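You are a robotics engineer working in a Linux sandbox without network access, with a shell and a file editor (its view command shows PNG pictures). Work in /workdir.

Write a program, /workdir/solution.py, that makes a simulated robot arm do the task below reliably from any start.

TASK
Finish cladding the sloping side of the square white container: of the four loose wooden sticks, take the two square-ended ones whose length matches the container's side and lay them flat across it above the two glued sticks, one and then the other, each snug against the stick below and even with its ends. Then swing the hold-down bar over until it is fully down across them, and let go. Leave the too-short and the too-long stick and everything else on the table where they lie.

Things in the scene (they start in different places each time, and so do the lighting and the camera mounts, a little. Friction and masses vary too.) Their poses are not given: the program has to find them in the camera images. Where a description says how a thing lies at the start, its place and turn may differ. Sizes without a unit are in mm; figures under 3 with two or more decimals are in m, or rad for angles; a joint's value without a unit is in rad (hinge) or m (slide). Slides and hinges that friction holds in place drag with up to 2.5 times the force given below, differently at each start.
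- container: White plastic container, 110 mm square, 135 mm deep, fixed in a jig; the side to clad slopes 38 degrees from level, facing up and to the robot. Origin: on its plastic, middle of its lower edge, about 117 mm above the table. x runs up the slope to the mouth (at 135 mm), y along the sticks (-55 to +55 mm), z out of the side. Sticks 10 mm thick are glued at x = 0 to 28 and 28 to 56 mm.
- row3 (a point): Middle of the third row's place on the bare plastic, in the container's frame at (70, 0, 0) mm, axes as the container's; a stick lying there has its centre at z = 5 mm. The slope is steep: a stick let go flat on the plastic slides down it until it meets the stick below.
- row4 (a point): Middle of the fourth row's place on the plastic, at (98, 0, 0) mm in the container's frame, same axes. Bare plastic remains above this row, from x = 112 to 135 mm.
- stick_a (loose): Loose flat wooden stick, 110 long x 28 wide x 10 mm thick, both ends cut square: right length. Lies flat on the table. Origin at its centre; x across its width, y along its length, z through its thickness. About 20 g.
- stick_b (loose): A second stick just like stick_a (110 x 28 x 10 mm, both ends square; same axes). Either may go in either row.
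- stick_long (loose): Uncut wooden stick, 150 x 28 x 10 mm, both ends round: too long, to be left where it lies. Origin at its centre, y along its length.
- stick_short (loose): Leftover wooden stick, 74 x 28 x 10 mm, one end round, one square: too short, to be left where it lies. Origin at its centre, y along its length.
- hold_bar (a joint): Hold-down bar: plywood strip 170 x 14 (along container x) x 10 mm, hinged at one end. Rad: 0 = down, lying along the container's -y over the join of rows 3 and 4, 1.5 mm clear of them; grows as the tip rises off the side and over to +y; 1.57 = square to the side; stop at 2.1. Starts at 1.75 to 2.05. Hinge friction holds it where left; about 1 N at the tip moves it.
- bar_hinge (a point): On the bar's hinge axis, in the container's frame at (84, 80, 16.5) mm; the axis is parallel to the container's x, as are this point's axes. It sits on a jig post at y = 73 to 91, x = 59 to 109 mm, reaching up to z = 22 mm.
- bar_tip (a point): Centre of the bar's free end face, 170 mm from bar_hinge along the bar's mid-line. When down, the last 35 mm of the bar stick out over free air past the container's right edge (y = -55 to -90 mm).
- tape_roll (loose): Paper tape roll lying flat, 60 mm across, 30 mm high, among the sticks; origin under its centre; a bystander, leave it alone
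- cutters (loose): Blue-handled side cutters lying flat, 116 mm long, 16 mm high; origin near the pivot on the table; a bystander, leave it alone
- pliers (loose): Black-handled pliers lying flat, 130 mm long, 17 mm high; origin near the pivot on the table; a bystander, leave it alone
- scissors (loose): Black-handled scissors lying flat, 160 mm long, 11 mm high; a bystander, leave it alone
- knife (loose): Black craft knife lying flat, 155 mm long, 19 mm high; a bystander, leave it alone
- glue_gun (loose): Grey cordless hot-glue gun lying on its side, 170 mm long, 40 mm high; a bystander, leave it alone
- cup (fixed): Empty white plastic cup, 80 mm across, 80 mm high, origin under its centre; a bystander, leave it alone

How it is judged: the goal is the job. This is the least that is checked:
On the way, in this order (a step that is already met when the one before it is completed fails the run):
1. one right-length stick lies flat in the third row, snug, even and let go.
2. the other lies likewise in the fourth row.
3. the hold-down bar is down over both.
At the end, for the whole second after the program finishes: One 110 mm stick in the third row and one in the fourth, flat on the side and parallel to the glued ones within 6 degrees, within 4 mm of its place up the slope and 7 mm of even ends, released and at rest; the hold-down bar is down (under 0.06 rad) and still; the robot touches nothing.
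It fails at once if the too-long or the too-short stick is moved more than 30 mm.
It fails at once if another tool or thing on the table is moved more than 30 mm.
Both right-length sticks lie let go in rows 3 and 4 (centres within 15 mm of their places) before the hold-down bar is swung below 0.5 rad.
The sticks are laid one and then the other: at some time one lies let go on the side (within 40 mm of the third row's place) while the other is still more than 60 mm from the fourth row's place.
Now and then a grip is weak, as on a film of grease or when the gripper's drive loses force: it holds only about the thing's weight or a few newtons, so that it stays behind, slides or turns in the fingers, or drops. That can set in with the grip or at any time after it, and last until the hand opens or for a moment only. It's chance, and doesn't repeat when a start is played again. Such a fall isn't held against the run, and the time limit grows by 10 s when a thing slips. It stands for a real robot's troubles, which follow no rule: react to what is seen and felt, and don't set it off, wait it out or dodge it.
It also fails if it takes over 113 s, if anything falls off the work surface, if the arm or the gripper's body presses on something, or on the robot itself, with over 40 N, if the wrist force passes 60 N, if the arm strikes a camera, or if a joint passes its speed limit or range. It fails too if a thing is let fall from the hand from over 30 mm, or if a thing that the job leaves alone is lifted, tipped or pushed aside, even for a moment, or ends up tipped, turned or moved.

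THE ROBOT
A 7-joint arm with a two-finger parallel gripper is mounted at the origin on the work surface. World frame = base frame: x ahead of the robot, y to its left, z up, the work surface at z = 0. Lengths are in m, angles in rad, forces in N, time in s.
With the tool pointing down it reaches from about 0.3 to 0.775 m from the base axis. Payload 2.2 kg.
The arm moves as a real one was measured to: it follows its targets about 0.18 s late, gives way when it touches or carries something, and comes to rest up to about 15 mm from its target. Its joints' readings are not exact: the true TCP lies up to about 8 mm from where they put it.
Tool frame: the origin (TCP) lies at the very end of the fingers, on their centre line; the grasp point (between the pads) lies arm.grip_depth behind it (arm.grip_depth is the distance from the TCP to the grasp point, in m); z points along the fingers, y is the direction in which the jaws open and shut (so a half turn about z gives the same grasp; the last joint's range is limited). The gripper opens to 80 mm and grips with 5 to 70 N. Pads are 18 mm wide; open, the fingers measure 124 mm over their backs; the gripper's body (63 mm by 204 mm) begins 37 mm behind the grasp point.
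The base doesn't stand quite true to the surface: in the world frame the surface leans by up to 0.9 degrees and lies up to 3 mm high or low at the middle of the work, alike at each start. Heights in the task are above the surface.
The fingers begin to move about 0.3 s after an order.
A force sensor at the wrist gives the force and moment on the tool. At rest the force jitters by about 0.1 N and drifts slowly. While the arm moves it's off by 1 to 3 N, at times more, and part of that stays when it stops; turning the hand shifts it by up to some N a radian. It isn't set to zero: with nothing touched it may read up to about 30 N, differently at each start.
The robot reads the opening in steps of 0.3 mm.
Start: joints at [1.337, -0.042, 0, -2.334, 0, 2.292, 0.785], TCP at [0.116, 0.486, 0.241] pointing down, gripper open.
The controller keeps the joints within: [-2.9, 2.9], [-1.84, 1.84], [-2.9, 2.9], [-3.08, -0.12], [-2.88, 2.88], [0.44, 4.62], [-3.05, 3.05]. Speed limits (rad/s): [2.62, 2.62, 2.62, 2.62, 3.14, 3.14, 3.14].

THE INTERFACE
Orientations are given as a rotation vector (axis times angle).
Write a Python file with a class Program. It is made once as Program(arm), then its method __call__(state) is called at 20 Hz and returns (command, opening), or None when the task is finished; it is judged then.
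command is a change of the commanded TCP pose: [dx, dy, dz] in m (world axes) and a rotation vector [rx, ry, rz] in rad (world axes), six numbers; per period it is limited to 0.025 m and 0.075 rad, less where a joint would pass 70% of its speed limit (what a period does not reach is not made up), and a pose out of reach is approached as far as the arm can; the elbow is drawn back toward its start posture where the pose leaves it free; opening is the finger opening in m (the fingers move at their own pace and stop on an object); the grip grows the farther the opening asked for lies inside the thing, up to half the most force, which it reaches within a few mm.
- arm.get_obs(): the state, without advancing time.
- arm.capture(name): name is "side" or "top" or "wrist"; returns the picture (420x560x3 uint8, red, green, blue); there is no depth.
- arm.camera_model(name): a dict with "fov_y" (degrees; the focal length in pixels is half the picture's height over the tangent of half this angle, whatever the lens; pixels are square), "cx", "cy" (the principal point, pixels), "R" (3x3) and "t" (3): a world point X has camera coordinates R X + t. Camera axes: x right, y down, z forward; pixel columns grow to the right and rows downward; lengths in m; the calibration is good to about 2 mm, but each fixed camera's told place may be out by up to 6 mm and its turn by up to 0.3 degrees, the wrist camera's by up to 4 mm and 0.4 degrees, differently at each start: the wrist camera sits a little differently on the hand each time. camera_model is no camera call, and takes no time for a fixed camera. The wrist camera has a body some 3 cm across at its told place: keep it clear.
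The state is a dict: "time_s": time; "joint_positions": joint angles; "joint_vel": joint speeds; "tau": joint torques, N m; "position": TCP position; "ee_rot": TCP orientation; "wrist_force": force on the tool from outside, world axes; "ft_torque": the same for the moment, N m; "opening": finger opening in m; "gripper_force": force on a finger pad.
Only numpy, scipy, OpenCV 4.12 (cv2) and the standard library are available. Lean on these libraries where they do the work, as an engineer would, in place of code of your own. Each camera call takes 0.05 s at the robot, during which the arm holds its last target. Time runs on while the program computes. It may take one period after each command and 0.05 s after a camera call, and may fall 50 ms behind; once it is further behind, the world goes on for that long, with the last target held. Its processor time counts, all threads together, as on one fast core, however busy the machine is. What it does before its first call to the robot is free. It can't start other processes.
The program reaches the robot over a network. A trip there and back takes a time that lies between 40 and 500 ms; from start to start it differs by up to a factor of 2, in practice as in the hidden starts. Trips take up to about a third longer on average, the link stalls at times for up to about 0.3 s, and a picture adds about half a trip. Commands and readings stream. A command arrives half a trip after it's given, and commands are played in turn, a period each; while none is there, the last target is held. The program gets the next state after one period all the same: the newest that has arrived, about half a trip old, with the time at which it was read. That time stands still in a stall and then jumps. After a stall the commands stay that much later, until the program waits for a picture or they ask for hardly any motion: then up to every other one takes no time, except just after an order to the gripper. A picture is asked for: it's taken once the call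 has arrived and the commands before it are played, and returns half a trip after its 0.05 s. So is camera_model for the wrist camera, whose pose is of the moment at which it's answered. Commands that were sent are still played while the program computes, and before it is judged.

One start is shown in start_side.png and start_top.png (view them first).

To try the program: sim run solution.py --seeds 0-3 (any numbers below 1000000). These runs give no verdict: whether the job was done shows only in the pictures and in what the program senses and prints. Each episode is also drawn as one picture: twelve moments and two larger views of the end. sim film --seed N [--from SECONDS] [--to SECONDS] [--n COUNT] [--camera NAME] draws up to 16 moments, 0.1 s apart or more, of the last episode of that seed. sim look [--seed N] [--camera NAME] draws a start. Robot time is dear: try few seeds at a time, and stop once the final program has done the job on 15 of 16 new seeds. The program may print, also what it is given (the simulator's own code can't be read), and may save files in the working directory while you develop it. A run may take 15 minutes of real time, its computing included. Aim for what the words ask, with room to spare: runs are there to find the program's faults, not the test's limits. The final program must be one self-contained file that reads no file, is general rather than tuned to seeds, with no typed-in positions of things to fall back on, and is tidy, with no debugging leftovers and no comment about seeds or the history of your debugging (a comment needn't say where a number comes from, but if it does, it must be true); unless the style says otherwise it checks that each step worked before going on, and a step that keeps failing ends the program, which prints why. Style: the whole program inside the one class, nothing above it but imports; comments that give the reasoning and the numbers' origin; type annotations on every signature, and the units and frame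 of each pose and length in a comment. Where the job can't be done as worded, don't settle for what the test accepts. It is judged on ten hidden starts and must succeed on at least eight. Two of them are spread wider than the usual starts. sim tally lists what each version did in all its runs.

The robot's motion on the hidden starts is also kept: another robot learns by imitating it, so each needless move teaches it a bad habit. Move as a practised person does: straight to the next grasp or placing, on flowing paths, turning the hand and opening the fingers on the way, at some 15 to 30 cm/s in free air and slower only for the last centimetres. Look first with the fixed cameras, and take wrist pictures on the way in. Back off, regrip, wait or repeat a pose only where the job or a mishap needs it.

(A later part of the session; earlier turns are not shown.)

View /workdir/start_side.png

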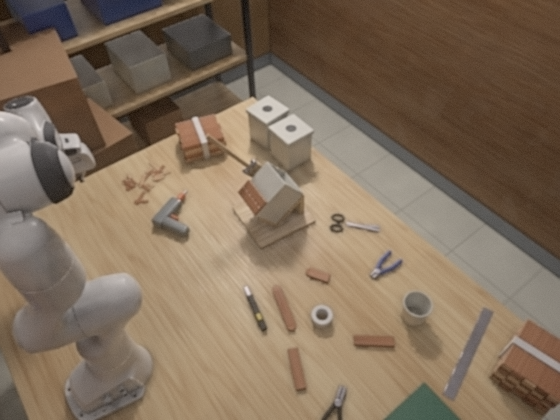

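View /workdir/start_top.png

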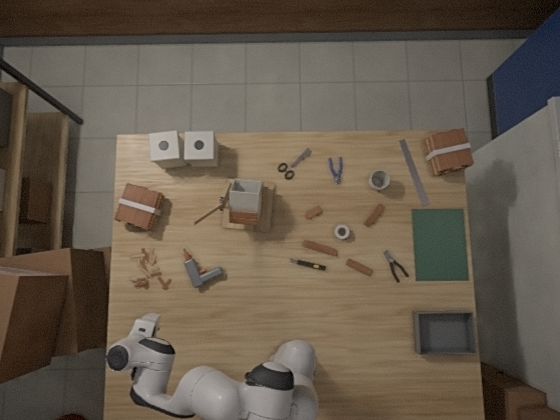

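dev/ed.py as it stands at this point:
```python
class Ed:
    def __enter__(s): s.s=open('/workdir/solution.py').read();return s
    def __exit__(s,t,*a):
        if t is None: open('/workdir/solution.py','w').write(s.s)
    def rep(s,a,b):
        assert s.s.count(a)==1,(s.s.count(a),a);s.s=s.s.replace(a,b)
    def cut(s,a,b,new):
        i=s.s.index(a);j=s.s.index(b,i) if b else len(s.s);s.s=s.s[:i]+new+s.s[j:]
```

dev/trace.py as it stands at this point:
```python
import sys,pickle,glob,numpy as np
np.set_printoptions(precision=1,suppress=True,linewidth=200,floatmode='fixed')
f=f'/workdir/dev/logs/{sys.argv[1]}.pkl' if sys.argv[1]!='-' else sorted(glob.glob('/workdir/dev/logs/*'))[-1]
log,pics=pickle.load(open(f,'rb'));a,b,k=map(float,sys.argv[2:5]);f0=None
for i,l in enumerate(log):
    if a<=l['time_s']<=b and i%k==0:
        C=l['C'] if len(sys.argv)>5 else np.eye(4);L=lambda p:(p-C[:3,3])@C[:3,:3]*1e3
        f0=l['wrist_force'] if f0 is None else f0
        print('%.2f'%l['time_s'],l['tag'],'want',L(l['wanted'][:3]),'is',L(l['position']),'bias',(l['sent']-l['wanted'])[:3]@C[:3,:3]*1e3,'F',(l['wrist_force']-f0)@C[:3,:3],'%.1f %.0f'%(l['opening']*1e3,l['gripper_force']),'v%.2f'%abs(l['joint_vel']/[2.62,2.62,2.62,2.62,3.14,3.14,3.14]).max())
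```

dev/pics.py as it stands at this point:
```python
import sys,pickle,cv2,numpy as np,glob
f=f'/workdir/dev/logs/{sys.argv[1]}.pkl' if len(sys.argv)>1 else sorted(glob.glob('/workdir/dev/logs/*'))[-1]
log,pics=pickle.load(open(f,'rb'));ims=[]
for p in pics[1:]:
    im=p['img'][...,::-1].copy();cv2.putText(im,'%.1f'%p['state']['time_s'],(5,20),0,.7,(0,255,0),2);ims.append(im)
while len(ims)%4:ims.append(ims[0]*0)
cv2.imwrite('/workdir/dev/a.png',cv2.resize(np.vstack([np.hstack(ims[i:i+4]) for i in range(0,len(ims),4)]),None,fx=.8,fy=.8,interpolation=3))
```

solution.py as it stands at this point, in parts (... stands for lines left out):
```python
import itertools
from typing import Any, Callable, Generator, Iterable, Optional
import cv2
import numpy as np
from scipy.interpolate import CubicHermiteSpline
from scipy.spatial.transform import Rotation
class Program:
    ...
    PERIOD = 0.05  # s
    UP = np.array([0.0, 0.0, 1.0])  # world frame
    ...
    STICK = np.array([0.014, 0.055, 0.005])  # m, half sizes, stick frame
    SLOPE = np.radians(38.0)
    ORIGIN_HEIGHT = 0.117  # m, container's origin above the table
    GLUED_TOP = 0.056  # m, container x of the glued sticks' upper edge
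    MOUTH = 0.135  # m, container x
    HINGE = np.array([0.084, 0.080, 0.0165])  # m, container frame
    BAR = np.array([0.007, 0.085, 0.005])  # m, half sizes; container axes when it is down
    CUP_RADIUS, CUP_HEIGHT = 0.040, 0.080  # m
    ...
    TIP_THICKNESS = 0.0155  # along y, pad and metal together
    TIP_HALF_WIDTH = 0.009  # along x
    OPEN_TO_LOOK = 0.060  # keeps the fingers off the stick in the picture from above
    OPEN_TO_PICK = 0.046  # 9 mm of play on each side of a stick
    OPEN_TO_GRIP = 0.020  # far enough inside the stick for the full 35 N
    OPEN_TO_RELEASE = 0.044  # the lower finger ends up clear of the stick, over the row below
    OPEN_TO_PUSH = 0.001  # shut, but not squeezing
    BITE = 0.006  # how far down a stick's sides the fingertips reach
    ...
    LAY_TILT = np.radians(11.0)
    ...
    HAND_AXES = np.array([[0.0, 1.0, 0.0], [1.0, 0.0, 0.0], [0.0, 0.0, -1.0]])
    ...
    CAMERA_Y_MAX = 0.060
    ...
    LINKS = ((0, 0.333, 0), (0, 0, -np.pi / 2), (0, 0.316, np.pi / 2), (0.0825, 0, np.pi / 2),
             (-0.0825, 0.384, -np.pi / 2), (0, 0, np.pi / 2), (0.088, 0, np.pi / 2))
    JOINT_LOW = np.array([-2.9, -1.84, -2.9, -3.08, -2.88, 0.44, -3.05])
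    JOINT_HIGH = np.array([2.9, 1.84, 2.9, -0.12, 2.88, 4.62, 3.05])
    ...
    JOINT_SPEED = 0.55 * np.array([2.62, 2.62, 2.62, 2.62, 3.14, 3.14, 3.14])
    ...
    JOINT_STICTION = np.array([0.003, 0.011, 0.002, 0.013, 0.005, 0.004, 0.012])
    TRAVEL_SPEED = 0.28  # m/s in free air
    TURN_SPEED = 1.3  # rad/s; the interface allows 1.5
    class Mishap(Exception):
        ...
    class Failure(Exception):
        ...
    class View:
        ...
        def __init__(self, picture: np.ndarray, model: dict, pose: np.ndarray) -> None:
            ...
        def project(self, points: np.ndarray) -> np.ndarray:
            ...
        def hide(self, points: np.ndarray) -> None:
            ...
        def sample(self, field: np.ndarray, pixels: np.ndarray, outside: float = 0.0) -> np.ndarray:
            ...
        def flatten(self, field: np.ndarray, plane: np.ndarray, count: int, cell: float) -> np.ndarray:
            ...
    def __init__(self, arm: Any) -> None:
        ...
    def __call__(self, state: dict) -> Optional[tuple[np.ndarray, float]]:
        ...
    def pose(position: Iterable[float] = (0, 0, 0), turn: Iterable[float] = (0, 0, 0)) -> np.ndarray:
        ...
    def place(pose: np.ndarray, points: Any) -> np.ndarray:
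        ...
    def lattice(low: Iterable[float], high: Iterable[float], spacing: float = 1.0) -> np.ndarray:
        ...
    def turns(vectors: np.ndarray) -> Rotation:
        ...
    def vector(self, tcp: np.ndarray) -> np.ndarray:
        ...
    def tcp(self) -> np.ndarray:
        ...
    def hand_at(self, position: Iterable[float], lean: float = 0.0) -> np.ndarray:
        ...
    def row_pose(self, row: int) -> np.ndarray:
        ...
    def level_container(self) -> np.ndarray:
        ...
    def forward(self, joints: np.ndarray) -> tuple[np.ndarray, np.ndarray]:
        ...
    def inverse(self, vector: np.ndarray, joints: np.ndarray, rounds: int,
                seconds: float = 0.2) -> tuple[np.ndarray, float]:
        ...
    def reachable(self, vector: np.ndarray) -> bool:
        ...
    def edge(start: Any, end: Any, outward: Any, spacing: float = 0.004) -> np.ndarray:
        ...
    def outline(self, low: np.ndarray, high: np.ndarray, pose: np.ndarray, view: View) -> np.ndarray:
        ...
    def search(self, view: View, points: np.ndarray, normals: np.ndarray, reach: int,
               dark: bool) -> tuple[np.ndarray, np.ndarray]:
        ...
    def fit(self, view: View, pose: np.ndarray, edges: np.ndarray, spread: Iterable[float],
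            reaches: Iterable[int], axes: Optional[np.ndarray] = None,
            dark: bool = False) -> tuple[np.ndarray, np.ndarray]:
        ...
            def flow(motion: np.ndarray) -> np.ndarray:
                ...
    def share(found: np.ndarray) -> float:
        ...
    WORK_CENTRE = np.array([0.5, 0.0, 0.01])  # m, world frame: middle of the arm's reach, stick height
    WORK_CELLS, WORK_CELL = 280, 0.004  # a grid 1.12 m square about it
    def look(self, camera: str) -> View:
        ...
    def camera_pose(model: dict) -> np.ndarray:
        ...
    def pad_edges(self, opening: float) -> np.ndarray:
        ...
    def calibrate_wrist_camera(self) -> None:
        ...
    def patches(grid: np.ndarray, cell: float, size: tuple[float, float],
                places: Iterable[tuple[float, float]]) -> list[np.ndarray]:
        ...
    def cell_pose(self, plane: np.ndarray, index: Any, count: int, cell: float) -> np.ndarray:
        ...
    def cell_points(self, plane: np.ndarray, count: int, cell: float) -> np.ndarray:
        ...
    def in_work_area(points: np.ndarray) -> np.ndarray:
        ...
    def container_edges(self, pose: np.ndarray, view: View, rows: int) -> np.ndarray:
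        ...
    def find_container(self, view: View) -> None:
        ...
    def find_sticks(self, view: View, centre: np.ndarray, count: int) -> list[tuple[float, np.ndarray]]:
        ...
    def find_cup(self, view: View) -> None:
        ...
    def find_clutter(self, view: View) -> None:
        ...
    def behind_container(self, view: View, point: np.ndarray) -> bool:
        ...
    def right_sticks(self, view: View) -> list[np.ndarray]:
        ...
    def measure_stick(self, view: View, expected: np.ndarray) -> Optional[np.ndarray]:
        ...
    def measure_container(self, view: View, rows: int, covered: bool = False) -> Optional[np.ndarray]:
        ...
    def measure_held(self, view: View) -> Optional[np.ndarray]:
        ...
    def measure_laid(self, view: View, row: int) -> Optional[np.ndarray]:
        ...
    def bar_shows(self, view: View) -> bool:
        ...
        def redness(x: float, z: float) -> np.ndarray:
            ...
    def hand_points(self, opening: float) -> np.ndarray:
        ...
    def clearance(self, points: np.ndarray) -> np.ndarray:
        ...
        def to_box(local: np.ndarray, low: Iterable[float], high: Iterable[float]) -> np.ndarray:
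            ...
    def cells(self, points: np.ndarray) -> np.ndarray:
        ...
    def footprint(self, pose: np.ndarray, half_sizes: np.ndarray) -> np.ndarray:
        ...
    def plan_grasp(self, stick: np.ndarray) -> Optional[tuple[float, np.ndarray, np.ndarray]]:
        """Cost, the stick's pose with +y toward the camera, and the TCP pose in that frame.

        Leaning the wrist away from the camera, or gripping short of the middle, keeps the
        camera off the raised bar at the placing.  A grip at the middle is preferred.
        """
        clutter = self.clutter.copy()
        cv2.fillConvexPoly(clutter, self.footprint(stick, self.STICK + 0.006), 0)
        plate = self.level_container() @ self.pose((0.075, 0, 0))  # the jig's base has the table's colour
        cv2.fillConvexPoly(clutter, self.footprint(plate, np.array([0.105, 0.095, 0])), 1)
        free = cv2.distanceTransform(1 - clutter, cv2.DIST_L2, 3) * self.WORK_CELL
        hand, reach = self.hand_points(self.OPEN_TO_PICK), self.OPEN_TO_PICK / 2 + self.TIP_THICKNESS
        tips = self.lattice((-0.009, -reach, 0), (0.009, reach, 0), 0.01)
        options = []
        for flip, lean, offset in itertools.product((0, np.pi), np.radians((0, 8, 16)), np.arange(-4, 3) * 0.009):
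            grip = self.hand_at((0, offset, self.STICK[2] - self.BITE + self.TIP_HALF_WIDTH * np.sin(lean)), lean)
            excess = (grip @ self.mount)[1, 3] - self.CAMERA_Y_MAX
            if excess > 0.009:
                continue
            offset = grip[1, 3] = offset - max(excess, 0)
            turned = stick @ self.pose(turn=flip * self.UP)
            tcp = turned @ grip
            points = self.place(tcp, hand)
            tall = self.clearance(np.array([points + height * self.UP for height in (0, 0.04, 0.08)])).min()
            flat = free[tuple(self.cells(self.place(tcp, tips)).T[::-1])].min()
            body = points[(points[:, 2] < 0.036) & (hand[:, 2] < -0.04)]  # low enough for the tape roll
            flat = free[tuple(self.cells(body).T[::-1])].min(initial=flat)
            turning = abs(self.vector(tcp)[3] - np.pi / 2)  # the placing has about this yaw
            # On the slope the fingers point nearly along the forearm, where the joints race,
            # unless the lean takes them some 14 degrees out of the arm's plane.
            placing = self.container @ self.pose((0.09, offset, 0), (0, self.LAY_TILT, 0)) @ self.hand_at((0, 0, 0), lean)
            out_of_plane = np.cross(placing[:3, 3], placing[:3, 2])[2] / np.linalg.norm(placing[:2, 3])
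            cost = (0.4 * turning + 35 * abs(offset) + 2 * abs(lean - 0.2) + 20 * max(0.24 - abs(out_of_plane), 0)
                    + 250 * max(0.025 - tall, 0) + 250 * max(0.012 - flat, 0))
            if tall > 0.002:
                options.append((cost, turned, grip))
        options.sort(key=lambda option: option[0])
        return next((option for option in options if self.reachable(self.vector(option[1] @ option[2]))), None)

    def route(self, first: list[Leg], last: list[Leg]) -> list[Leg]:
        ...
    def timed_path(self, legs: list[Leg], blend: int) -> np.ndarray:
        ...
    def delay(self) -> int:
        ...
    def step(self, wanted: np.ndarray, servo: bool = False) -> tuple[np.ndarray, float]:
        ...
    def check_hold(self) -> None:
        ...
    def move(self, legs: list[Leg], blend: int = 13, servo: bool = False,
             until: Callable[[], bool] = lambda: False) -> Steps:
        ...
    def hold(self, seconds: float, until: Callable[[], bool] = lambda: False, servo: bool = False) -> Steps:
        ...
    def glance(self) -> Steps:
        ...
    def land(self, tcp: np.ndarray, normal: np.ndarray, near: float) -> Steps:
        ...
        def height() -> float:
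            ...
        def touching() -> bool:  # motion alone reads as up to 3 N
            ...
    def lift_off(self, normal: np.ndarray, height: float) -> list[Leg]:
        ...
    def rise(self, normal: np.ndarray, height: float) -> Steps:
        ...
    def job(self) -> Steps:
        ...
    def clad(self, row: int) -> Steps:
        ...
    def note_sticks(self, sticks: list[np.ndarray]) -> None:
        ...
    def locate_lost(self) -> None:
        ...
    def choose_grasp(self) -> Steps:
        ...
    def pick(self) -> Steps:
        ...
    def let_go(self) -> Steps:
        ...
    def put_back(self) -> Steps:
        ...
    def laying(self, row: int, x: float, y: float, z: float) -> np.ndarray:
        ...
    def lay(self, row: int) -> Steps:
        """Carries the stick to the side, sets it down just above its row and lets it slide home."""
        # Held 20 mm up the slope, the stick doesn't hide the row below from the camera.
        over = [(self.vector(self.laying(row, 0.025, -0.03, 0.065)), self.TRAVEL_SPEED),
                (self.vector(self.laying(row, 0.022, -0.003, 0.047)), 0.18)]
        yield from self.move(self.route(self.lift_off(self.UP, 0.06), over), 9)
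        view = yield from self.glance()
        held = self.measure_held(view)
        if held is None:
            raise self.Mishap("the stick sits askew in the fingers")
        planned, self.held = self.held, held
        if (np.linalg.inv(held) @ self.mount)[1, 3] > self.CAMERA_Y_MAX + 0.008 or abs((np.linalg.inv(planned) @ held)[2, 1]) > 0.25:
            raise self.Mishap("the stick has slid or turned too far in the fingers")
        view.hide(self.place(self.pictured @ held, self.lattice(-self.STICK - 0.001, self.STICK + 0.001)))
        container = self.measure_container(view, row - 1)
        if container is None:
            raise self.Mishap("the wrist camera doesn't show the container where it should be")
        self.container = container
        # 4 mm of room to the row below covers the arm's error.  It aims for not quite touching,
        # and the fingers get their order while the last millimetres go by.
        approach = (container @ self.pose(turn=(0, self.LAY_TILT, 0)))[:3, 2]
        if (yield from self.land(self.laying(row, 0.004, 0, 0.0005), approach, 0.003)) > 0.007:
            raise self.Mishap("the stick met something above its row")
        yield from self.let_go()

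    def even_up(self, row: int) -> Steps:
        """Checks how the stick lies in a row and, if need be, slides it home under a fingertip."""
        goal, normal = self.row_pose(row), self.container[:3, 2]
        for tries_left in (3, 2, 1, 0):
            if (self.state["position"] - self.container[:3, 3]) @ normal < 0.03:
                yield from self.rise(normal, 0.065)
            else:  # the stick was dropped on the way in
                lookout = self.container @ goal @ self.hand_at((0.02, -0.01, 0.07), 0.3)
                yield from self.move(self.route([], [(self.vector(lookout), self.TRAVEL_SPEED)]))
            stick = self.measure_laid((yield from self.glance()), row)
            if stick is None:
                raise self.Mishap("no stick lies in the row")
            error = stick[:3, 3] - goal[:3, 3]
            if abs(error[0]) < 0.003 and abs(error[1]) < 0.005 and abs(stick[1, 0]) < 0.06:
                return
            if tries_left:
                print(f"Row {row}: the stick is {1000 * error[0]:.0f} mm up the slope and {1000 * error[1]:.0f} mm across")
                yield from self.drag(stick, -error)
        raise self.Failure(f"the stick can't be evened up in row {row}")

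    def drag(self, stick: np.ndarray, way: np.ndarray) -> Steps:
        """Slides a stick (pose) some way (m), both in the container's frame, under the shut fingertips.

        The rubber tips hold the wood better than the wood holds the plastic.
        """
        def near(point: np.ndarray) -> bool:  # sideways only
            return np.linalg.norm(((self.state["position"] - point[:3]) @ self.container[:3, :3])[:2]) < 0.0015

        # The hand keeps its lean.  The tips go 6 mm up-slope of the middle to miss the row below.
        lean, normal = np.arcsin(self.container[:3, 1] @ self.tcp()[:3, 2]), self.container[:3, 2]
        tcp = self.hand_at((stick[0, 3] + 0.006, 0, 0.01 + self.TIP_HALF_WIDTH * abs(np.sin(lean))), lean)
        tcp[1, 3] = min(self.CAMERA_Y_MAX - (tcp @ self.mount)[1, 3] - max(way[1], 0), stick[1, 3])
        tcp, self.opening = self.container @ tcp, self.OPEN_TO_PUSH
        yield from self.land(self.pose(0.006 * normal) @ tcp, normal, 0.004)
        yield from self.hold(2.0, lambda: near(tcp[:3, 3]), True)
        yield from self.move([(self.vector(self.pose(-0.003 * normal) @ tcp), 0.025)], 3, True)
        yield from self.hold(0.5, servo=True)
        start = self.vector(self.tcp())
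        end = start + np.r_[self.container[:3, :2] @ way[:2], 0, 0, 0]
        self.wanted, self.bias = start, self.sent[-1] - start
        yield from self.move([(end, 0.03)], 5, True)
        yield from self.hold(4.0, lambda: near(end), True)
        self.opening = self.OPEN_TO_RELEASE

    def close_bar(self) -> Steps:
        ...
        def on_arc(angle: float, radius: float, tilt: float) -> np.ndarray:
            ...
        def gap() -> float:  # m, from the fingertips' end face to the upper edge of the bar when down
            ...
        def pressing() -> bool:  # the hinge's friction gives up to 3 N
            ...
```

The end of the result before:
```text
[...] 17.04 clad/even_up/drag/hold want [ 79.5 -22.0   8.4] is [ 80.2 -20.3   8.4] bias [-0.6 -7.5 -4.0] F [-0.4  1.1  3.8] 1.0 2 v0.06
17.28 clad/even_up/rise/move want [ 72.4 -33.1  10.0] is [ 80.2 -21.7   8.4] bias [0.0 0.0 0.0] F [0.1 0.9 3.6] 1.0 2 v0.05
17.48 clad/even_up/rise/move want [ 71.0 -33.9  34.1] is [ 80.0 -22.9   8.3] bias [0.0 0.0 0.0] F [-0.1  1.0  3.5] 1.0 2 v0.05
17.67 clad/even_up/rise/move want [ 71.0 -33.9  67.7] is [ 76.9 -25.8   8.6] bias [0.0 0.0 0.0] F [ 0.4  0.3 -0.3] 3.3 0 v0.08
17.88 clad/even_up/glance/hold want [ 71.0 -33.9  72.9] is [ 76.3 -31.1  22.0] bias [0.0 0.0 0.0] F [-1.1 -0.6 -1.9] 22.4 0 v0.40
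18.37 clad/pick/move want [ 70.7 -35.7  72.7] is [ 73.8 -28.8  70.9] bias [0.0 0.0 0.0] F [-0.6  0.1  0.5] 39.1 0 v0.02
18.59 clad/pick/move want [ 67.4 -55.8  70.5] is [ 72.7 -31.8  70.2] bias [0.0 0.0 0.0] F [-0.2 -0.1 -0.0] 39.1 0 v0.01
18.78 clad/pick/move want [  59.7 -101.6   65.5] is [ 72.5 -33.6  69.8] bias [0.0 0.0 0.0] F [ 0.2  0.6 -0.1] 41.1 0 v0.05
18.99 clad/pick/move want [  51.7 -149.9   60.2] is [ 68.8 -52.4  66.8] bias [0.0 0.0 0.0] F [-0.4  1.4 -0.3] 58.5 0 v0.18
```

```bash
cd /workdir && cat > dev/e2.py <<'E'
import sys; sys.path.insert(0,'dev')
from ed import Ed
with Ed() as e:
    e.rep('20 * max(0.24 - abs(out_of_plane), 0)','10 * max(0.16 - abs(out_of_plane), 0)')
    e.rep('''        # Held 20 mm up the slope, the stick doesn't hide the row below from the camera.
        over = [(self.vector(self.laying(row, 0.025, -0.03, 0.065)), self.TRAVEL_SPEED),
                (self.vector(self.laying(row, 0.022, -0.003, 0.047)), 0.18)]
''','''        # The stick comes straight down on its row.  So it doesn't hide the row below from the
        # camera, and if it should slip on the way it lands about where it belongs.
        over = [(self.vector(self.pose(height * self.UP) @ self.laying(row, 0.004, y, 0)), speed)
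                for y, height, speed in ((-0.03, 0.075, self.TRAVEL_SPEED), (-0.003, 0.055, 0.18))]
''')
    e.rep('''        approach = (container @ self.pose(turn=(0, self.LAY_TILT, 0)))[:3, 2]
        if (yield from self.land(self.laying(row, 0.004, 0, 0.0005), approach, 0.003)) > 0.007:''','''        if (yield from self.land(self.laying(row, 0.0035, 0, 0.0005), self.UP, 0.0035)) > 0.009:''')
    e.rep('''            if abs(error[0]) < 0.003 and abs(error[1]) < 0.005 and abs(stick[1, 0]) < 0.06:''','''            # The bevelled upper edge reads up to 3 mm low, and the row below stops a flat stick.
            if -0.006 < error[0] < 0.003 and abs(error[1]) < 0.005 and abs(stick[1, 0]) < 0.06:''')
    e.rep('''                yield from self.drag(stick, -error)''','''                yield from self.drag(stick, -error[:2] * (error[0] < -0.006 or error[0] > 0, 1))''')
    e.cut('''        start = self.vector(self.tcp())
        end = start''','''        self.opening = self.OPEN_TO_RELEASE

    def close_bar''','''        start, travel = self.vector(self.tcp()), self.container[:3, :2] @ way
        self.wanted, self.bias = start, self.sent[-1] - start
        yield from self.move([(start + np.r_[travel, 0, 0, 0], 0.03)], 5, True)
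        # The hand runs on for about 2 mm, and further unless the pull against friction is taken off.
        yield from self.hold(3.0, lambda: (start[:3] + travel - self.state["position"]) @ travel
                             <= 0.002 * np.linalg.norm(travel), True)
        self.bias = unloaded
        yield self.step(self.wanted)
''')
    e.rep('''        yield from self.hold(2.0, lambda: near(tcp[:3, 3]), True)
''','''        yield from self.hold(2.0, lambda: near(tcp[:3, 3]), True)
        unloaded = self.bias
''')
E
python dev/e2.py
cat > dev/drop.py <<'E'

_Logged = Program
class Program(_Logged):
    """Development only: lets the stick go once in the carry, at a random distance from its row."""
    _left=None
    def __call__(s, st):
        r=super().__call__(st)
        if r is None: return r
        if s._left is None and s.held is not None and 'lay' in s._log[-1]['tag']:
            rng=np.random.default_rng(int(abs(s.container[0,3])*1e7))
            if not hasattr(s,'_d'): s._d=rng.choice(DIST); s._row=rng.choice([3,4]); s._n=set()
            s._n.add(tuple(np.round(s.source[:2,3],1)))
            d=np.linalg.norm(s.sent[-1][:3]-s.place(s.container,(.08,0,0)))
            if d<s._d and (s._row==3 or not s.sticks): s._left=5; s._p('DROP',s._row,s._d,np.round(s.sent[-1][:3],3))
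        if s._left: s._left-=1; return r[0],0.036
        return r
E
cat > dev/godrop.sh <<'E'
cd /workdir; (cat solution.py dev/wrap.py; echo "DIST=$2"; cat dev/drop.py) > dev/rundrop.py; sim run dev/rundrop.py --seeds $1
E
bash dev/godrop.sh 13-16 "[0.3,0.22,0.15,0.1,0.05]" | grep -v " land \| cont "
```

```text
seed 13: ran (60.54 s, 0.34 s of it while the program computed)
  peaks (forces smoothed over 0.04 s; joint_speed as a share of its limit): {'wrist_N': 8.64, 'joint_speed': 0.69}
  printed:
    0.9 GRASP at [486.2, -138.2, 5.0, 0.0, 0.0, -28.5] off -8 lean 8 yaw 62 C [410.0, 236.2, 0.0, 0.0, 0.0, -7.3]
    5.1 stick [486.1, -143.6, 6.1, 0.1, -0.0, -27.0] d [2.5, -4.8, 1.1, 0.1, 0.0, 1.5]
    10.8 held [0.0, -7.7, 0.4] change [-0.0, 1.6, 1.3, -0.3, 0.0, 0.2]
    14.2 LAID 3 [69.3, 5.4, 5.0, 0.0, -0.0, -0.3]
    Row 3: the stick is -1 mm up the slope and 5 mm across
    21.8 LAID 3 [69.1, 1.8, 5.0, 0.0, 0.0, -0.3]
    21.8 GRASP at [563.0, -292.3, 5.0, -0.0, 0.0, 29.9] off -8 lean 8 yaw 120 C [408.0, 237.6, 0.0, 0.0, 0.0, -6.6]
    26.1 stick [559.8, -293.2, 11.3, 0.0, 0.0, 30.9] d [-3.2, 0.8, 6.3, 0.0, -0.0, 0.9]
    31.3 DROP 4 0.1 [0.48  0.192 0.258]
    32.3 held [0.0, -8.3, -0.7] change None
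    Row 4: the stick sits askew in the fingers
    Row 4: the stick slipped out of the fingers
    33.0 GRASP at [300.7, 307.7, 5.0, -0.0, -0.0, -22.2] off -36 lean 16 yaw 68 C [408.0, 237.6, 0.0, 0.0, 0.0, -6.6]
    36.1 stick [311.2, 318.1, 9.8, 0.0, -0.0, -22.0] d [5.8, 13.6, 4.8, 0.0, 0.0, 0.2]
    Row 4: the fingers got no firm hold
    41.1 GRASP at [311.2, 318.1, 9.8, 0.0, -0.0, -22.0] off -36 lean 16 yaw 68 C [408.0, 237.6, 0.0, 0.0, 0.0, -6.6]
    43.1 stick [312.9, 319.5, 10.8, -0.0, -0.0, -22.1] d [1.1, 1.9, 1.0, -0.0, -0.0, -0.2]
    Row 4: the fingers got no firm hold
    47.9 GRASP at [312.9, 319.5, 10.8, -0.0, -0.0, -22.1] off -36 lean 16 yaw 68 C [408.0, 237.6, 0.0, 0.0, 0.0, -6.6]
    49.3 stick [312.6, 318.3, 6.0, 0.0, -0.0, -21.9] d [0.1, -1.3, -4.8, 0.0, 0.0, 0.2]
    Row 4: the stick slipped out of the fingers
    52.2 GRASP at [312.6, 318.3, 6.0, 0.0, -0.0, -21.9] off -36 lean 16 yaw 68 C [408.0, 237.6, 0.0, 0.0, 0.0, -6.6]
    53.8 stick [312.0, 321.7, 6.9, 0.0, -0.0, -25.4] d [-1.8, 3.0, 0.8, 0.0, 0.0, -3.5]
    Row 4: the fingers got no firm hold
    Stopped: five tries did not get a stick into row 4
    log 1799223228140 trip 0.28
seed 14: ran (46.8 s, 0.32 s of it while the program computed)
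  peaks (forces smoothed over 0.04 s; joint_speed as a share of its limit): {'wrist_N': 8.84, 'joint_speed': 0.66}
  printed:
    0.7 GRASP at [441.9, -358.3, 5.0, 0.0, -0.0, 52.9] off 0 lean 16 yaw 143 C [550.3, 106.7, 0.0, 0.0, 0.0, 10.8]
    5.5 stick [447.7, -367.6, 7.0, -0.0, -0.0, 53.1] d [-4.0, -10.3, 2.0, -0.0, -0.0, 0.2]
    11.3 held [0.0, -1.2, -0.8] change [0.2, 0.2, -1.6, -1.4, -0.0, -0.0]
    14.2 LAID 3 [69.0, 0.5, 5.0, 0.0, -0.0, 0.2]
    14.2 GRASP at [642.2, -187.1, 5.0, 0.0, 0.0, -55.3] off 0 lean 16 yaw 35 C [556.8, 102.1, 0.0, 0.0, 0.0, 10.0]
    16.7 stick [643.5, -184.2, 11.7, 0.0, -0.0, -56.9] d [-1.6, 2.8, 6.7, 0.0, -0.0, -1.6]
    20.3 DROP 4 0.15 [ 0.641 -0.014  0.241]
    Row 4: the stick slipped out of the fingers
    23.3 LAID 4 None
    Row 4: no stick lies in the row
    23.6 GRASP at [716.9, -51.8, 5.0, 0.0, -0.0, -10.8] off 0 lean 16 yaw 79 C [556.8, 102.1, 0.0, 0.0, 0.0, 10.0]
    25.9 stick [724.1, -48.2, 15.4, -0.0, 0.0, -12.5] d [6.4, 4.9, 10.4, -0.0, 0.0, -1.7]
    Row 4: the stick slipped out of the fingers
    28.8 GRASP at [724.1, -48.2, 15.4, -0.0, 0.0, -12.5] off 0 lean 16 yaw 77 C [556.8, 102.1, 0.0, 0.0, 0.0, 10.0]
    30.4 stick [721.1, -46.4, 14.2, 0.0, 0.0, -13.2] d [-3.3, 1.1, -1.2, 0.0, 0.0, -0.6]
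    35.8 held [0.0, 0.7, 1.9] change [-0.2, 1.6, -2.5, -0.2, -0.0, 0.0]
    39.2 LAID 4 [97.1, 0.2, 5.0, 0.0, 0.0, 0.3]
    45.4 bar True
    log 1799223217920 trip 0.21
seed 15: ran (46.68 s, 0.33 s of it while the program computed)
  peaks (forces smoothed over 0.04 s; joint_speed as a share of its limit): {'wrist_N': 12.37, 'joint_speed': 0.52}
  printed:
    0.7 GRASP at [641.6, -221.4, 5.0, 0.0, 0.0, -7.9] off -7 lean 8 yaw 82 C [453.5, 316.9, 0.0, 0.0, 0.0, -12.8]
    5.4 stick [648.0, -229.8, 11.1, -0.0, -0.0, -4.7] d [7.5, -7.4, 6.1, -0.0, -0.0, 3.2]
    12.4 held [0.0, -7.2, -0.3] change [0.0, 4.1, 1.1, -0.6, 0.0, 0.0]
    15.2 LAID 3 [68.9, 0.3, 5.0, 0.0, -0.0, -0.2]
    15.2 GRASP at [481.2, -164.0, 5.0, 0.0, 0.0, -63.3] off -7 lean 8 yaw 27 C [459.9, 317.2, 0.0, 0.0, 0.0, -13.5]
    18.2 stick [483.3, -160.4, 9.8, 0.0, -0.0, -63.7] d [-2.2, 3.4, 4.8, 0.0, 0.0, -0.4]
    22.7 DROP 4 0.1 [0.526 0.265 0.258]
    23.6 held [0.0, -5.3, -0.4] change None
    Row 4: the stick sits askew in the fingers
    Row 4: the stick slipped out of the fingers
    24.2 GRASP at [240.3, 308.2, 5.0, 0.0, -0.0, 86.0] off -7 lean 8 yaw 176 C [459.9, 317.2, 0.0, 0.0, 0.0, -13.5]
    26.9 stick [249.2, 317.8, 6.2, -0.0, -0.0, 86.0] d [10.2, -8.2, 1.2, -0.0, 0.0, -0.0]
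    Row 4: the stick slipped out of the fingers
    29.9 GRASP at [249.2, 317.8, 6.2, -0.0, -0.0, 86.0] off -7 lean 8 yaw 176 C [459.9, 317.2, 0.0, 0.0, 0.0, -13.5]
    31.3 stick [248.9, 312.7, 4.6, 0.0, 0.0, 84.2] d [-5.2, -0.1, -1.6, 0.0, -0.0, -1.8]
    37.0 held [0.0, -6.1, 0.3] change [0.0, -0.0, -2.6, -2.0, -0.0, -0.3]
    39.8 LAID 4 [97.0, 1.0, 5.0, -0.0, -0.0, 0.0]
    45.3 bar True
    log 1799223220501 trip 0.18
seed 16: ran (39.73 s, 0.39 s of it while the program computed)
  peaks (forces smoothed over 0.04 s; joint_speed as a share of its limit): {'wrist_N': 9.1, 'joint_speed': 0.61}
  printed:
    0.8 GRASP at [605.6, -64.6, 5.0, 0.0, 0.0, -49.2] off 0 lean 16 yaw 41 C [391.5, 165.2, 0.0, 0.0, 0.0, -5.1]
    5.5 stick [615.3, -57.9, 10.7, -0.0, -0.0, -49.4] d [1.3, 11.7, 5.7, -0.0, -0.0, -0.2]
    8.6 DROP 3 0.3 [ 0.615 -0.058  0.042]
    Row 3: the stick slipped out of the fingers
    10.4 GRASP at [623.5, -60.0, 5.0, -0.0, -0.0, -50.9] off 0 lean 16 yaw 39 C [401.2, 171.9, 0.0, 0.0, 0.0, -5.1]
    12.6 stick [625.9, -56.0, 10.5, 0.0, -0.0, -50.0] d [-1.6, 4.4, 5.5, 0.0, -0.0, 0.8]
    17.9 held [0.0, 1.2, 1.8] change [-0.2, 0.5, 0.4, 0.8, 0.0, -0.1]
    21.2 LAID 3 [68.6, 1.1, 5.0, -0.0, -0.0, -0.1]
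    21.2 GRASP at [510.4, -159.5, 5.0, 0.0, 0.0, -59.1] off 0 lean 16 yaw 31 C [397.9, 172.7, 0.0, 0.0, 0.0, -4.9]
    23.8 stick [508.1, -162.5, 9.7, 0.0, -0.0, -59.3] d [1.5, -3.5, 4.7, 0.0, 0.0, -0.2]
    29.2 held [0.0, 1.5, 0.9] change [-0.2, 1.2, -0.7, 0.6, -0.0, -0.1]
    32.2 LAID 4 [97.1, -0.2, 5.0, -0.0, -0.0, 0.2]
    38.3 bar True
    log 1799223213242 trip 0.22
seed 13 drawn, picture: /workdir/pics/film_28_13.png
seed 14 drawn, picture: /workdir/pics/film_28_14.png
seed 15 drawn, picture: /workdir/pics/film_28_15.png
seed 16 drawn, picture: /workdir/pics/film_28_16.png
4 run
```

```bash
cd /workdir && T="python dev/trace.py"; ($T 1799223228140 36.1 40.3 4; echo; $T 1799223228140 50.5 52.3 2; echo;  $T 1799223217920 27.3 28.9 2; echo; $T 1799223220501 28.3 30 2) | cut -c1-160; python dev/pics.py 1799223228140
```

View /workdir/dev/a.png

```text
36.27 clad/pick/land/land/move want [283.4 285.3  75.7] is [277.9 285.5  89.3] bias [  9.2 -11.1  -2.8] F [0.0 0.0 0.0] 60.0 0 v0.00
36.47 clad/pick/land/land/move want [294.4 284.9  47.7] is [277.6 285.8  89.3] bias [  9.3 -11.2  -2.8] F [ 0.5  0.1 -0.3] 60.0 0 v0.04
36.66 clad/pick/land/land/move want [297.8 284.8  26.0] is [278.3 285.2  88.1] bias [  9.4 -11.1  -2.7] F [-0.0  0.3  0.3] 56.7 0 v0.06
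36.84 clad/pick/land/land/move want [297.8 284.8  16.9] is [280.7 283.6  81.8] bias [  9.3 -10.3  -2.6] F [-0.9  0.8  0.1] 46.4 0 v0.45
37.05 clad/pick/land/land/move want [297.8 284.8  11.9] is [291.6 280.2  59.1] bias [ 9.5 -8.3 -5.1] F [-0.6  0.7  0.3] 46.1 0 v0.35
37.25 clad/pick/land/land/move want [297.8 284.8   8.9] is [296.9 280.9  32.8] bias [ 9.7 -7.4 -4.8] F [-1.0  0.5 -0.3] 46.1 0 v0.16
37.47 clad/pick/land/land/hold want [297.8 284.8   8.8] is [298.7 283.3  17.6] bias [ 9.3 -7.9 -4.6] F [-0.3 -0.2 -0.7] 46.1 0 v0.06
37.67 clad/pick/hold want [297.8 284.8   8.8] is [299.3 286.2  12.0] bias [ 8.5 -8.8 -4.9] F [-0.4  0.1  0.0] 46.1 0 v0.03
37.86 clad/pick/hold want [297.8 284.8   8.8] is [299.4 287.2   9.4] bias [ 8.1 -9.4 -5.1] F [-0.5 -0.0 -0.1] 46.1 0 v0.05
38.08 clad/pick/hold want [297.8 284.8   8.8] is [299.7 286.8   9.2] bias [ 8.0 -9.5 -5.1] F [-0.5 -0.0  0.1] 46.1 0 v0.03
38.26 clad/pick/hold want [297.8 284.8   8.8] is [299.9 286.9   9.3] bias [ 8.0 -9.5 -5.1] F [-0.1  0.1 -0.1] 46.1 0 v0.03
38.46 clad/pick/hold want [297.8 284.8   8.8] is [300.0 287.0   9.1] bias [ 8.0 -9.5 -5.1] F [-0.2 -0.1 -0.2] 36.0 0 v0.02
38.65 clad/pick/hold want [297.8 284.8   8.8] is [300.2 287.0   8.9] bias [ 8.0 -9.5 -5.1] F [ 0.0  0.3 -0.1] 20.9 0 v0.02
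38.87 clad/pick/hold want [297.8 284.8   8.8] is [300.5 287.1   8.9] bias [ 8.0 -9.5 -5.1] F [ 0.0  0.0 -0.0] 19.9 0 v0.02
39.06 clad/pick/hold want [297.8 284.8   8.8] is [300.7 287.2   8.9] bias [ 8.0 -9.5 -5.1] F [ 0.1 -0.1  0.1] 19.9 0 v0.01
39.27 clad/pick/hold want [297.8 284.8   8.8] is [300.9 287.3   8.9] bias [ 8.0 -9.5 -5.1] F [-0.3 -0.3  0.1] 19.9 0 v0.01
39.37 clad/pick/hold want [297.8 284.8   8.8] is [301.0 287.3   8.9] bias [ 8.0 -9.5 -5.1] F [-0.3  0.1 -0.1] 19.9 0 v0.01
39.65 clad/pick/hold want [297.8 284.8   8.8] is [301.2 287.4   8.9] bias [ 8.0 -9.5 -5.1] F [-0.4 -0.1  0.1] 19.9 0 v0.01
39.88 clad/pick/hold want [297.8 284.8   8.8] is [301.3 287.4   8.9] bias [ 8.0 -9.5 -5.1] F [-0.5 -0.1 -0.0] 19.9 0 v0.01
40.07 clad/pick/hold want [297.8 284.8   8.8] is [301.5 287.5   8.9] bias [ 8.0 -9.5 -5.1] F [-0.3 -0.1 -0.1] 19.9 0 v0.01
40.27 clad/pick/hold want [297.8 284.8   8.8] is [301.5 287.5   8.9] bias [ 8.0 -9.5 -5.1] F [-0.2  0.0 -0.0] 29.2 0 v0.01

50.52 clad/pick/land/land/move want [299.1 284.9   5.1] is [296.1 280.4  25.6] bias [ 9.2 -7.1 -2.0] F [0.0 0.0 0.0] 46.1 0 v0.12
50.62 clad/pick/land/land/move want [299.1 284.9   5.0] is [298.8 283.4  19.5] bias [ 8.6 -8.1 -2.6] F [-0.6  1.1  0.1] 46.1 0 v0.09
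50.71 clad/pick/land/land/hold want [299.1 284.9   5.0] is [300.0 285.5  15.6] bias [ 8.4 -8.8 -3.0] F [-0.0  0.7  0.5] 46.1 0 v0.05
50.81 clad/pick/land/land/hold want [299.1 284.9   5.0] is [300.5 287.3  12.9] bias [ 8.3 -9.1 -3.6] F [0.4 1.1 0.4] 46.1 0 v0.04
50.86 clad/pick/land/land/hold want [299.1 284.9   5.0] is [300.5 287.9  11.8] bias [ 8.2 -9.4 -3.6] F [-0.1  1.1 -0.0] 46.1 0 v0.05
50.99 clad/pick/land/land/hold want [299.1 284.9   5.0] is [300.5 288.2   9.5] bias [ 8.2 -9.6 -3.7] F [-0.6  1.2  0.0] 46.1 0 v0.07
51.12 clad/pick/hold want [299.1 284.9   5.0] is [300.0 287.1   7.8] bias [ 8.4 -9.4 -3.7] F [-0.0  1.0 -0.1] 46.1 0 v0.06
51.17 clad/pick/hold want [299.1 284.9   5.0] is [299.9 286.7   7.4] bias [ 8.4 -9.3 -4.0] F [-0.5  0.9  0.1] 46.1 0 v0.06
51.29 clad/pick/hold want [299.1 284.9   5.0] is [300.2 286.3   6.9] bias [ 8.1 -9.3 -4.2] F [-0.5  0.7  0.1] 46.1 0 v0.05
51.42 clad/pick/hold want [299.1 284.9   5.0] is [300.6 286.2   6.7] bias [ 7.7 -9.6 -4.3] F [-0.0  1.0  0.2] 46.1 0 v0.04
51.51 clad/pick/hold want [299.1 284.9   5.0] is [300.9 286.4   6.6] bias [ 7.7 -9.6 -4.3] F [-0.4  1.1  0.3] 46.1 0 v0.04
51.62 clad/pick/hold want [299.1 284.9   5.0] is [301.1 286.5   6.6] bias [ 7.7 -9.6 -4.3] F [-0.7  1.0  0.2] 46.1 0 v0.03
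51.71 clad/pick/hold want [299.1 284.9   5.0] is [301.2 286.6   6.5] bias [ 7.7 -9.6 -4.3] F [-0.4  1.4  0.2] 45.4 0 v0.03
51.82 clad/pick/hold want [299.1 284.9   5.0] is [301.3 286.7   6.4] bias [ 7.7 -9.6 -4.3] F [-0.3  1.0  0.1] 36.8 0 v0.03
51.89 clad/pick/hold want [299.1 284.9   5.0] is [301.4 286.8   6.2] bias [ 7.7 -9.6 -4.3] F [-0.2  0.8  0.2] 29.5 0 v0.03
51.97 clad/lay/move want [306.6 274.9   0.9] is [301.7 286.7   6.3] bias [0.0 0.0 0.0] F [ 0.4 -6.5 26.3] 23.4 14 v0.05
52.11 clad/lay/move want [306.4 274.5   1.1] is [303.5 286.7   7.5] bias [0.0 0.0 0.0] F [-0.6  0.2  2.0] 20.2 1 v0.02
52.20 clad/pick/move want [306.4 274.4   1.2] is [303.4 287.1   7.6] bias [0.0 0.0 0.0] F [-0.7  0.2  1.6] 19.9 1 v0.02
52.29 clad/pick/move want [306.4 274.4   2.9] is [303.3 287.3   7.5] bias [0.0 0.0 0.0] F [-0.6  0.3  1.8] 19.9 1 v0.02

27.32 clad/pick/land/land/hold want [724.1 -48.2  14.4] is [724.0 -46.8  22.3] bias [ 15.4 -19.5   2.0] F [0.0 0.0 0.0] 46.1 0 v0.02
27.43 clad/pick/land/land/hold want [724.1 -48.2  14.4] is [725.0 -46.6  21.6] bias [ 14.9 -19.7   0.8] F [-0.5  0.3 -0.2] 46.1 0 v0.01
27.52 clad/pick/land/land/hold want [724.1 -48.2  14.4] is [725.3 -46.5  20.6] bias [ 15.1 -20.0  -0.2] F [-0.8  0.1 -0.2] 46.1 0 v0.01
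27.62 clad/pick/land/land/hold want [724.1 -48.2  14.4] is [725.2 -46.5  19.8] bias [ 15.5 -20.2  -0.8] F [-0.8  0.2 -0.3] 46.1 0 v0.01
27.72 clad/pick/land/land/hold want [724.1 -48.2  14.4] is [725.0 -46.9  19.2] bias [ 15.7 -20.3  -1.2] F [-1.3 -0.2 -0.1] 46.1 0 v0.01
27.80 clad/pick/land/land/hold want [724.1 -48.2  14.4] is [724.8 -47.3  18.6] bias [ 15.8 -20.3  -1.2] F [-1.9  0.2 -0.2] 46.1 0 v0.01
27.93 clad/pick/hold want [724.1 -48.2  14.4] is [724.7 -48.0  17.4] bias [ 15.4 -20.0  -1.1] F [-1.3 -0.3 -0.0] 46.1 0 v0.01
28.02 clad/pick/hold want [724.1 -48.2  14.4] is [724.7 -48.3  16.5] bias [ 15.0 -19.9  -1.1] F [-0.9 -0.5 -0.3] 46.1 0 v0.01
28.12 clad/pick/hold want [724.1 -48.2  14.4] is [724.8 -48.4  15.8] bias [ 14.7 -19.8  -1.3] F [-1.2 -0.3 -0.3] 46.1 0 v0.01
28.22 clad/pick/hold want [724.1 -48.2  14.4] is [724.9 -48.3  15.5] bias [ 14.7 -19.9  -1.5] F [-1.0  0.1 -0.1] 46.1 0 v0.01
28.31 clad/pick/hold want [724.1 -48.2  14.4] is [725.0 -48.1  15.5] bias [ 14.7 -19.9  -1.5] F [-1.1  0.1 -0.2] 46.1 0 v0.01
28.42 clad/pick/hold want [724.1 -48.2  14.4] is [725.1 -47.9  15.6] bias [ 14.7 -19.9  -1.5] F [-1.4 -0.0 -0.1] 45.4 0 v0.01
28.52 clad/pick/hold want [724.1 -48.2  14.4] is [725.1 -47.8  15.7] bias [ 14.7 -19.9  -1.5] F [-1.1  0.0 -0.0] 37.5 0 v0.01
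28.62 clad/lay/move want [738.6 -68.1  13.0] is [725.1 -47.8  15.7] bias [0.0 0.0 0.0] F [-1.0 -0.0  0.2] 27.0 17 v0.01
28.71 clad/lay/move want [737.8 -67.9  14.0] is [726.7 -48.2  17.1] bias [0.0 0.0 0.0] F [ 0.6 -0.6  1.9] 22.4 0 v0.03
28.82 clad/lay/move want [737.1 -67.7  14.8] is [727.9 -48.8  18.2] bias [0.0 0.0 0.0] F [-1.2 -0.4 -0.4] 20.2 0 v0.01
28.83 clad/pick/move want [737.0 -67.7  15.1] is [727.8 -48.8  18.1] bias [0.0 0.0 0.0] F [-0.8 -0.3 -0.1] 20.2 0 v0.01
28.83 clad/pick/move want [736.6 -67.6  16.8] is [727.8 -48.8  18.1] bias [0.0 0.0 0.0] F [-0.8 -0.3 -0.1] 20.2 0 v0.01

28.38 clad/pick/land/land/hold want [256.0 317.4   4.0] is [254.8 317.4  12.2] bias [4.6 3.7 0.8] F [0.0 0.0 0.0] 46.1 0 v0.03
28.50 clad/pick/land/land/hold want [256.0 317.4   4.0] is [255.5 318.4  10.2] bias [4.5 3.3 0.1] F [ 0.2 -0.2 -0.1] 46.1 0 v0.02
28.57 clad/pick/land/land/hold want [256.0 317.4   4.0] is [255.7 318.8   9.0] bias [ 4.6  3.2 -0.8] F [-0.5 -0.0 -0.1] 46.1 0 v0.02
28.69 clad/pick/hold want [256.0 317.4   4.0] is [255.7 318.8   7.9] bias [ 4.9  3.3 -1.5] F [-0.8  0.0  0.3] 46.1 0 v0.01
28.79 clad/pick/hold want [256.0 317.4   4.0] is [255.6 318.7   7.6] bias [ 5.2  3.2 -1.9] F [-0.6 -0.1  0.1] 46.1 0 v0.00
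28.86 clad/pick/hold want [256.0 317.4   4.0] is [255.6 318.6   7.5] bias [ 5.3  3.2 -2.1] F [-0.4  0.2 -0.0] 46.1 0 v0.00
28.97 clad/pick/hold want [256.0 317.4   4.0] is [255.5 318.3   7.2] bias [ 5.2  3.1 -2.2] F [-0.4 -0.1 -0.6] 46.1 0 v0.00
29.08 clad/pick/hold want [256.0 317.4   4.0] is [255.4 317.9   6.6] bias [ 5.2  3.0 -2.2] F [-0.8 -0.3 -0.2] 46.1 0 v0.01
29.20 clad/pick/hold want [256.0 317.4   4.0] is [255.5 317.8   5.9] bias [ 5.2  3.0 -2.2] F [-0.7 -0.5  0.2] 46.1 0 v0.01
29.28 clad/pick/hold want [256.0 317.4   4.0] is [255.6 317.7   5.4] bias [ 5.2  3.0 -2.2] F [-0.6 -0.3 -0.2] 44.4 0 v0.01
29.38 clad/pick/hold want [256.0 317.4   4.0] is [255.6 317.8   5.1] bias [ 5.2  3.0 -2.2] F [-0.6 -0.5 -0.0] 36.8 0 v0.00
29.50 clad/lay/move want [261.1 320.3   1.8] is [255.5 317.9   4.9] bias [0.0 0.0 0.0] F [-0.5 -0.3  0.2] 26.0 35 v0.00
29.59 clad/lay/move want [260.2 319.2   2.4] is [255.6 317.9   4.9] bias [0.0 0.0 0.0] F [-2.6  0.7 10.7] 24.4 7 v0.02
29.69 clad/lay/move want [258.8 317.5   3.9] is [257.0 321.2   6.8] bias [0.0 0.0 0.0] F [-0.1  0.3  0.3] 20.4 0 v0.00
29.77 clad/lay/move want [258.3 316.8   4.5] is [256.8 320.9   6.3] bias [0.0 0.0 0.0] F [-0.3  0.2  1.7] 20.2 1 v0.00
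29.90 clad/pick/move want [258.3 316.8   5.1] is [256.9 320.8   6.3] bias [0.0 0.0 0.0] F [-0.2  0.2  2.2] 19.9 1 v0.00
29.96 clad/pick/move want [258.1 316.9   8.8] is [256.9 320.8   6.3] bias [0.0 0.0 0.0] F [-0.3  0.3  2.3] 19.9 1 v0.00
```

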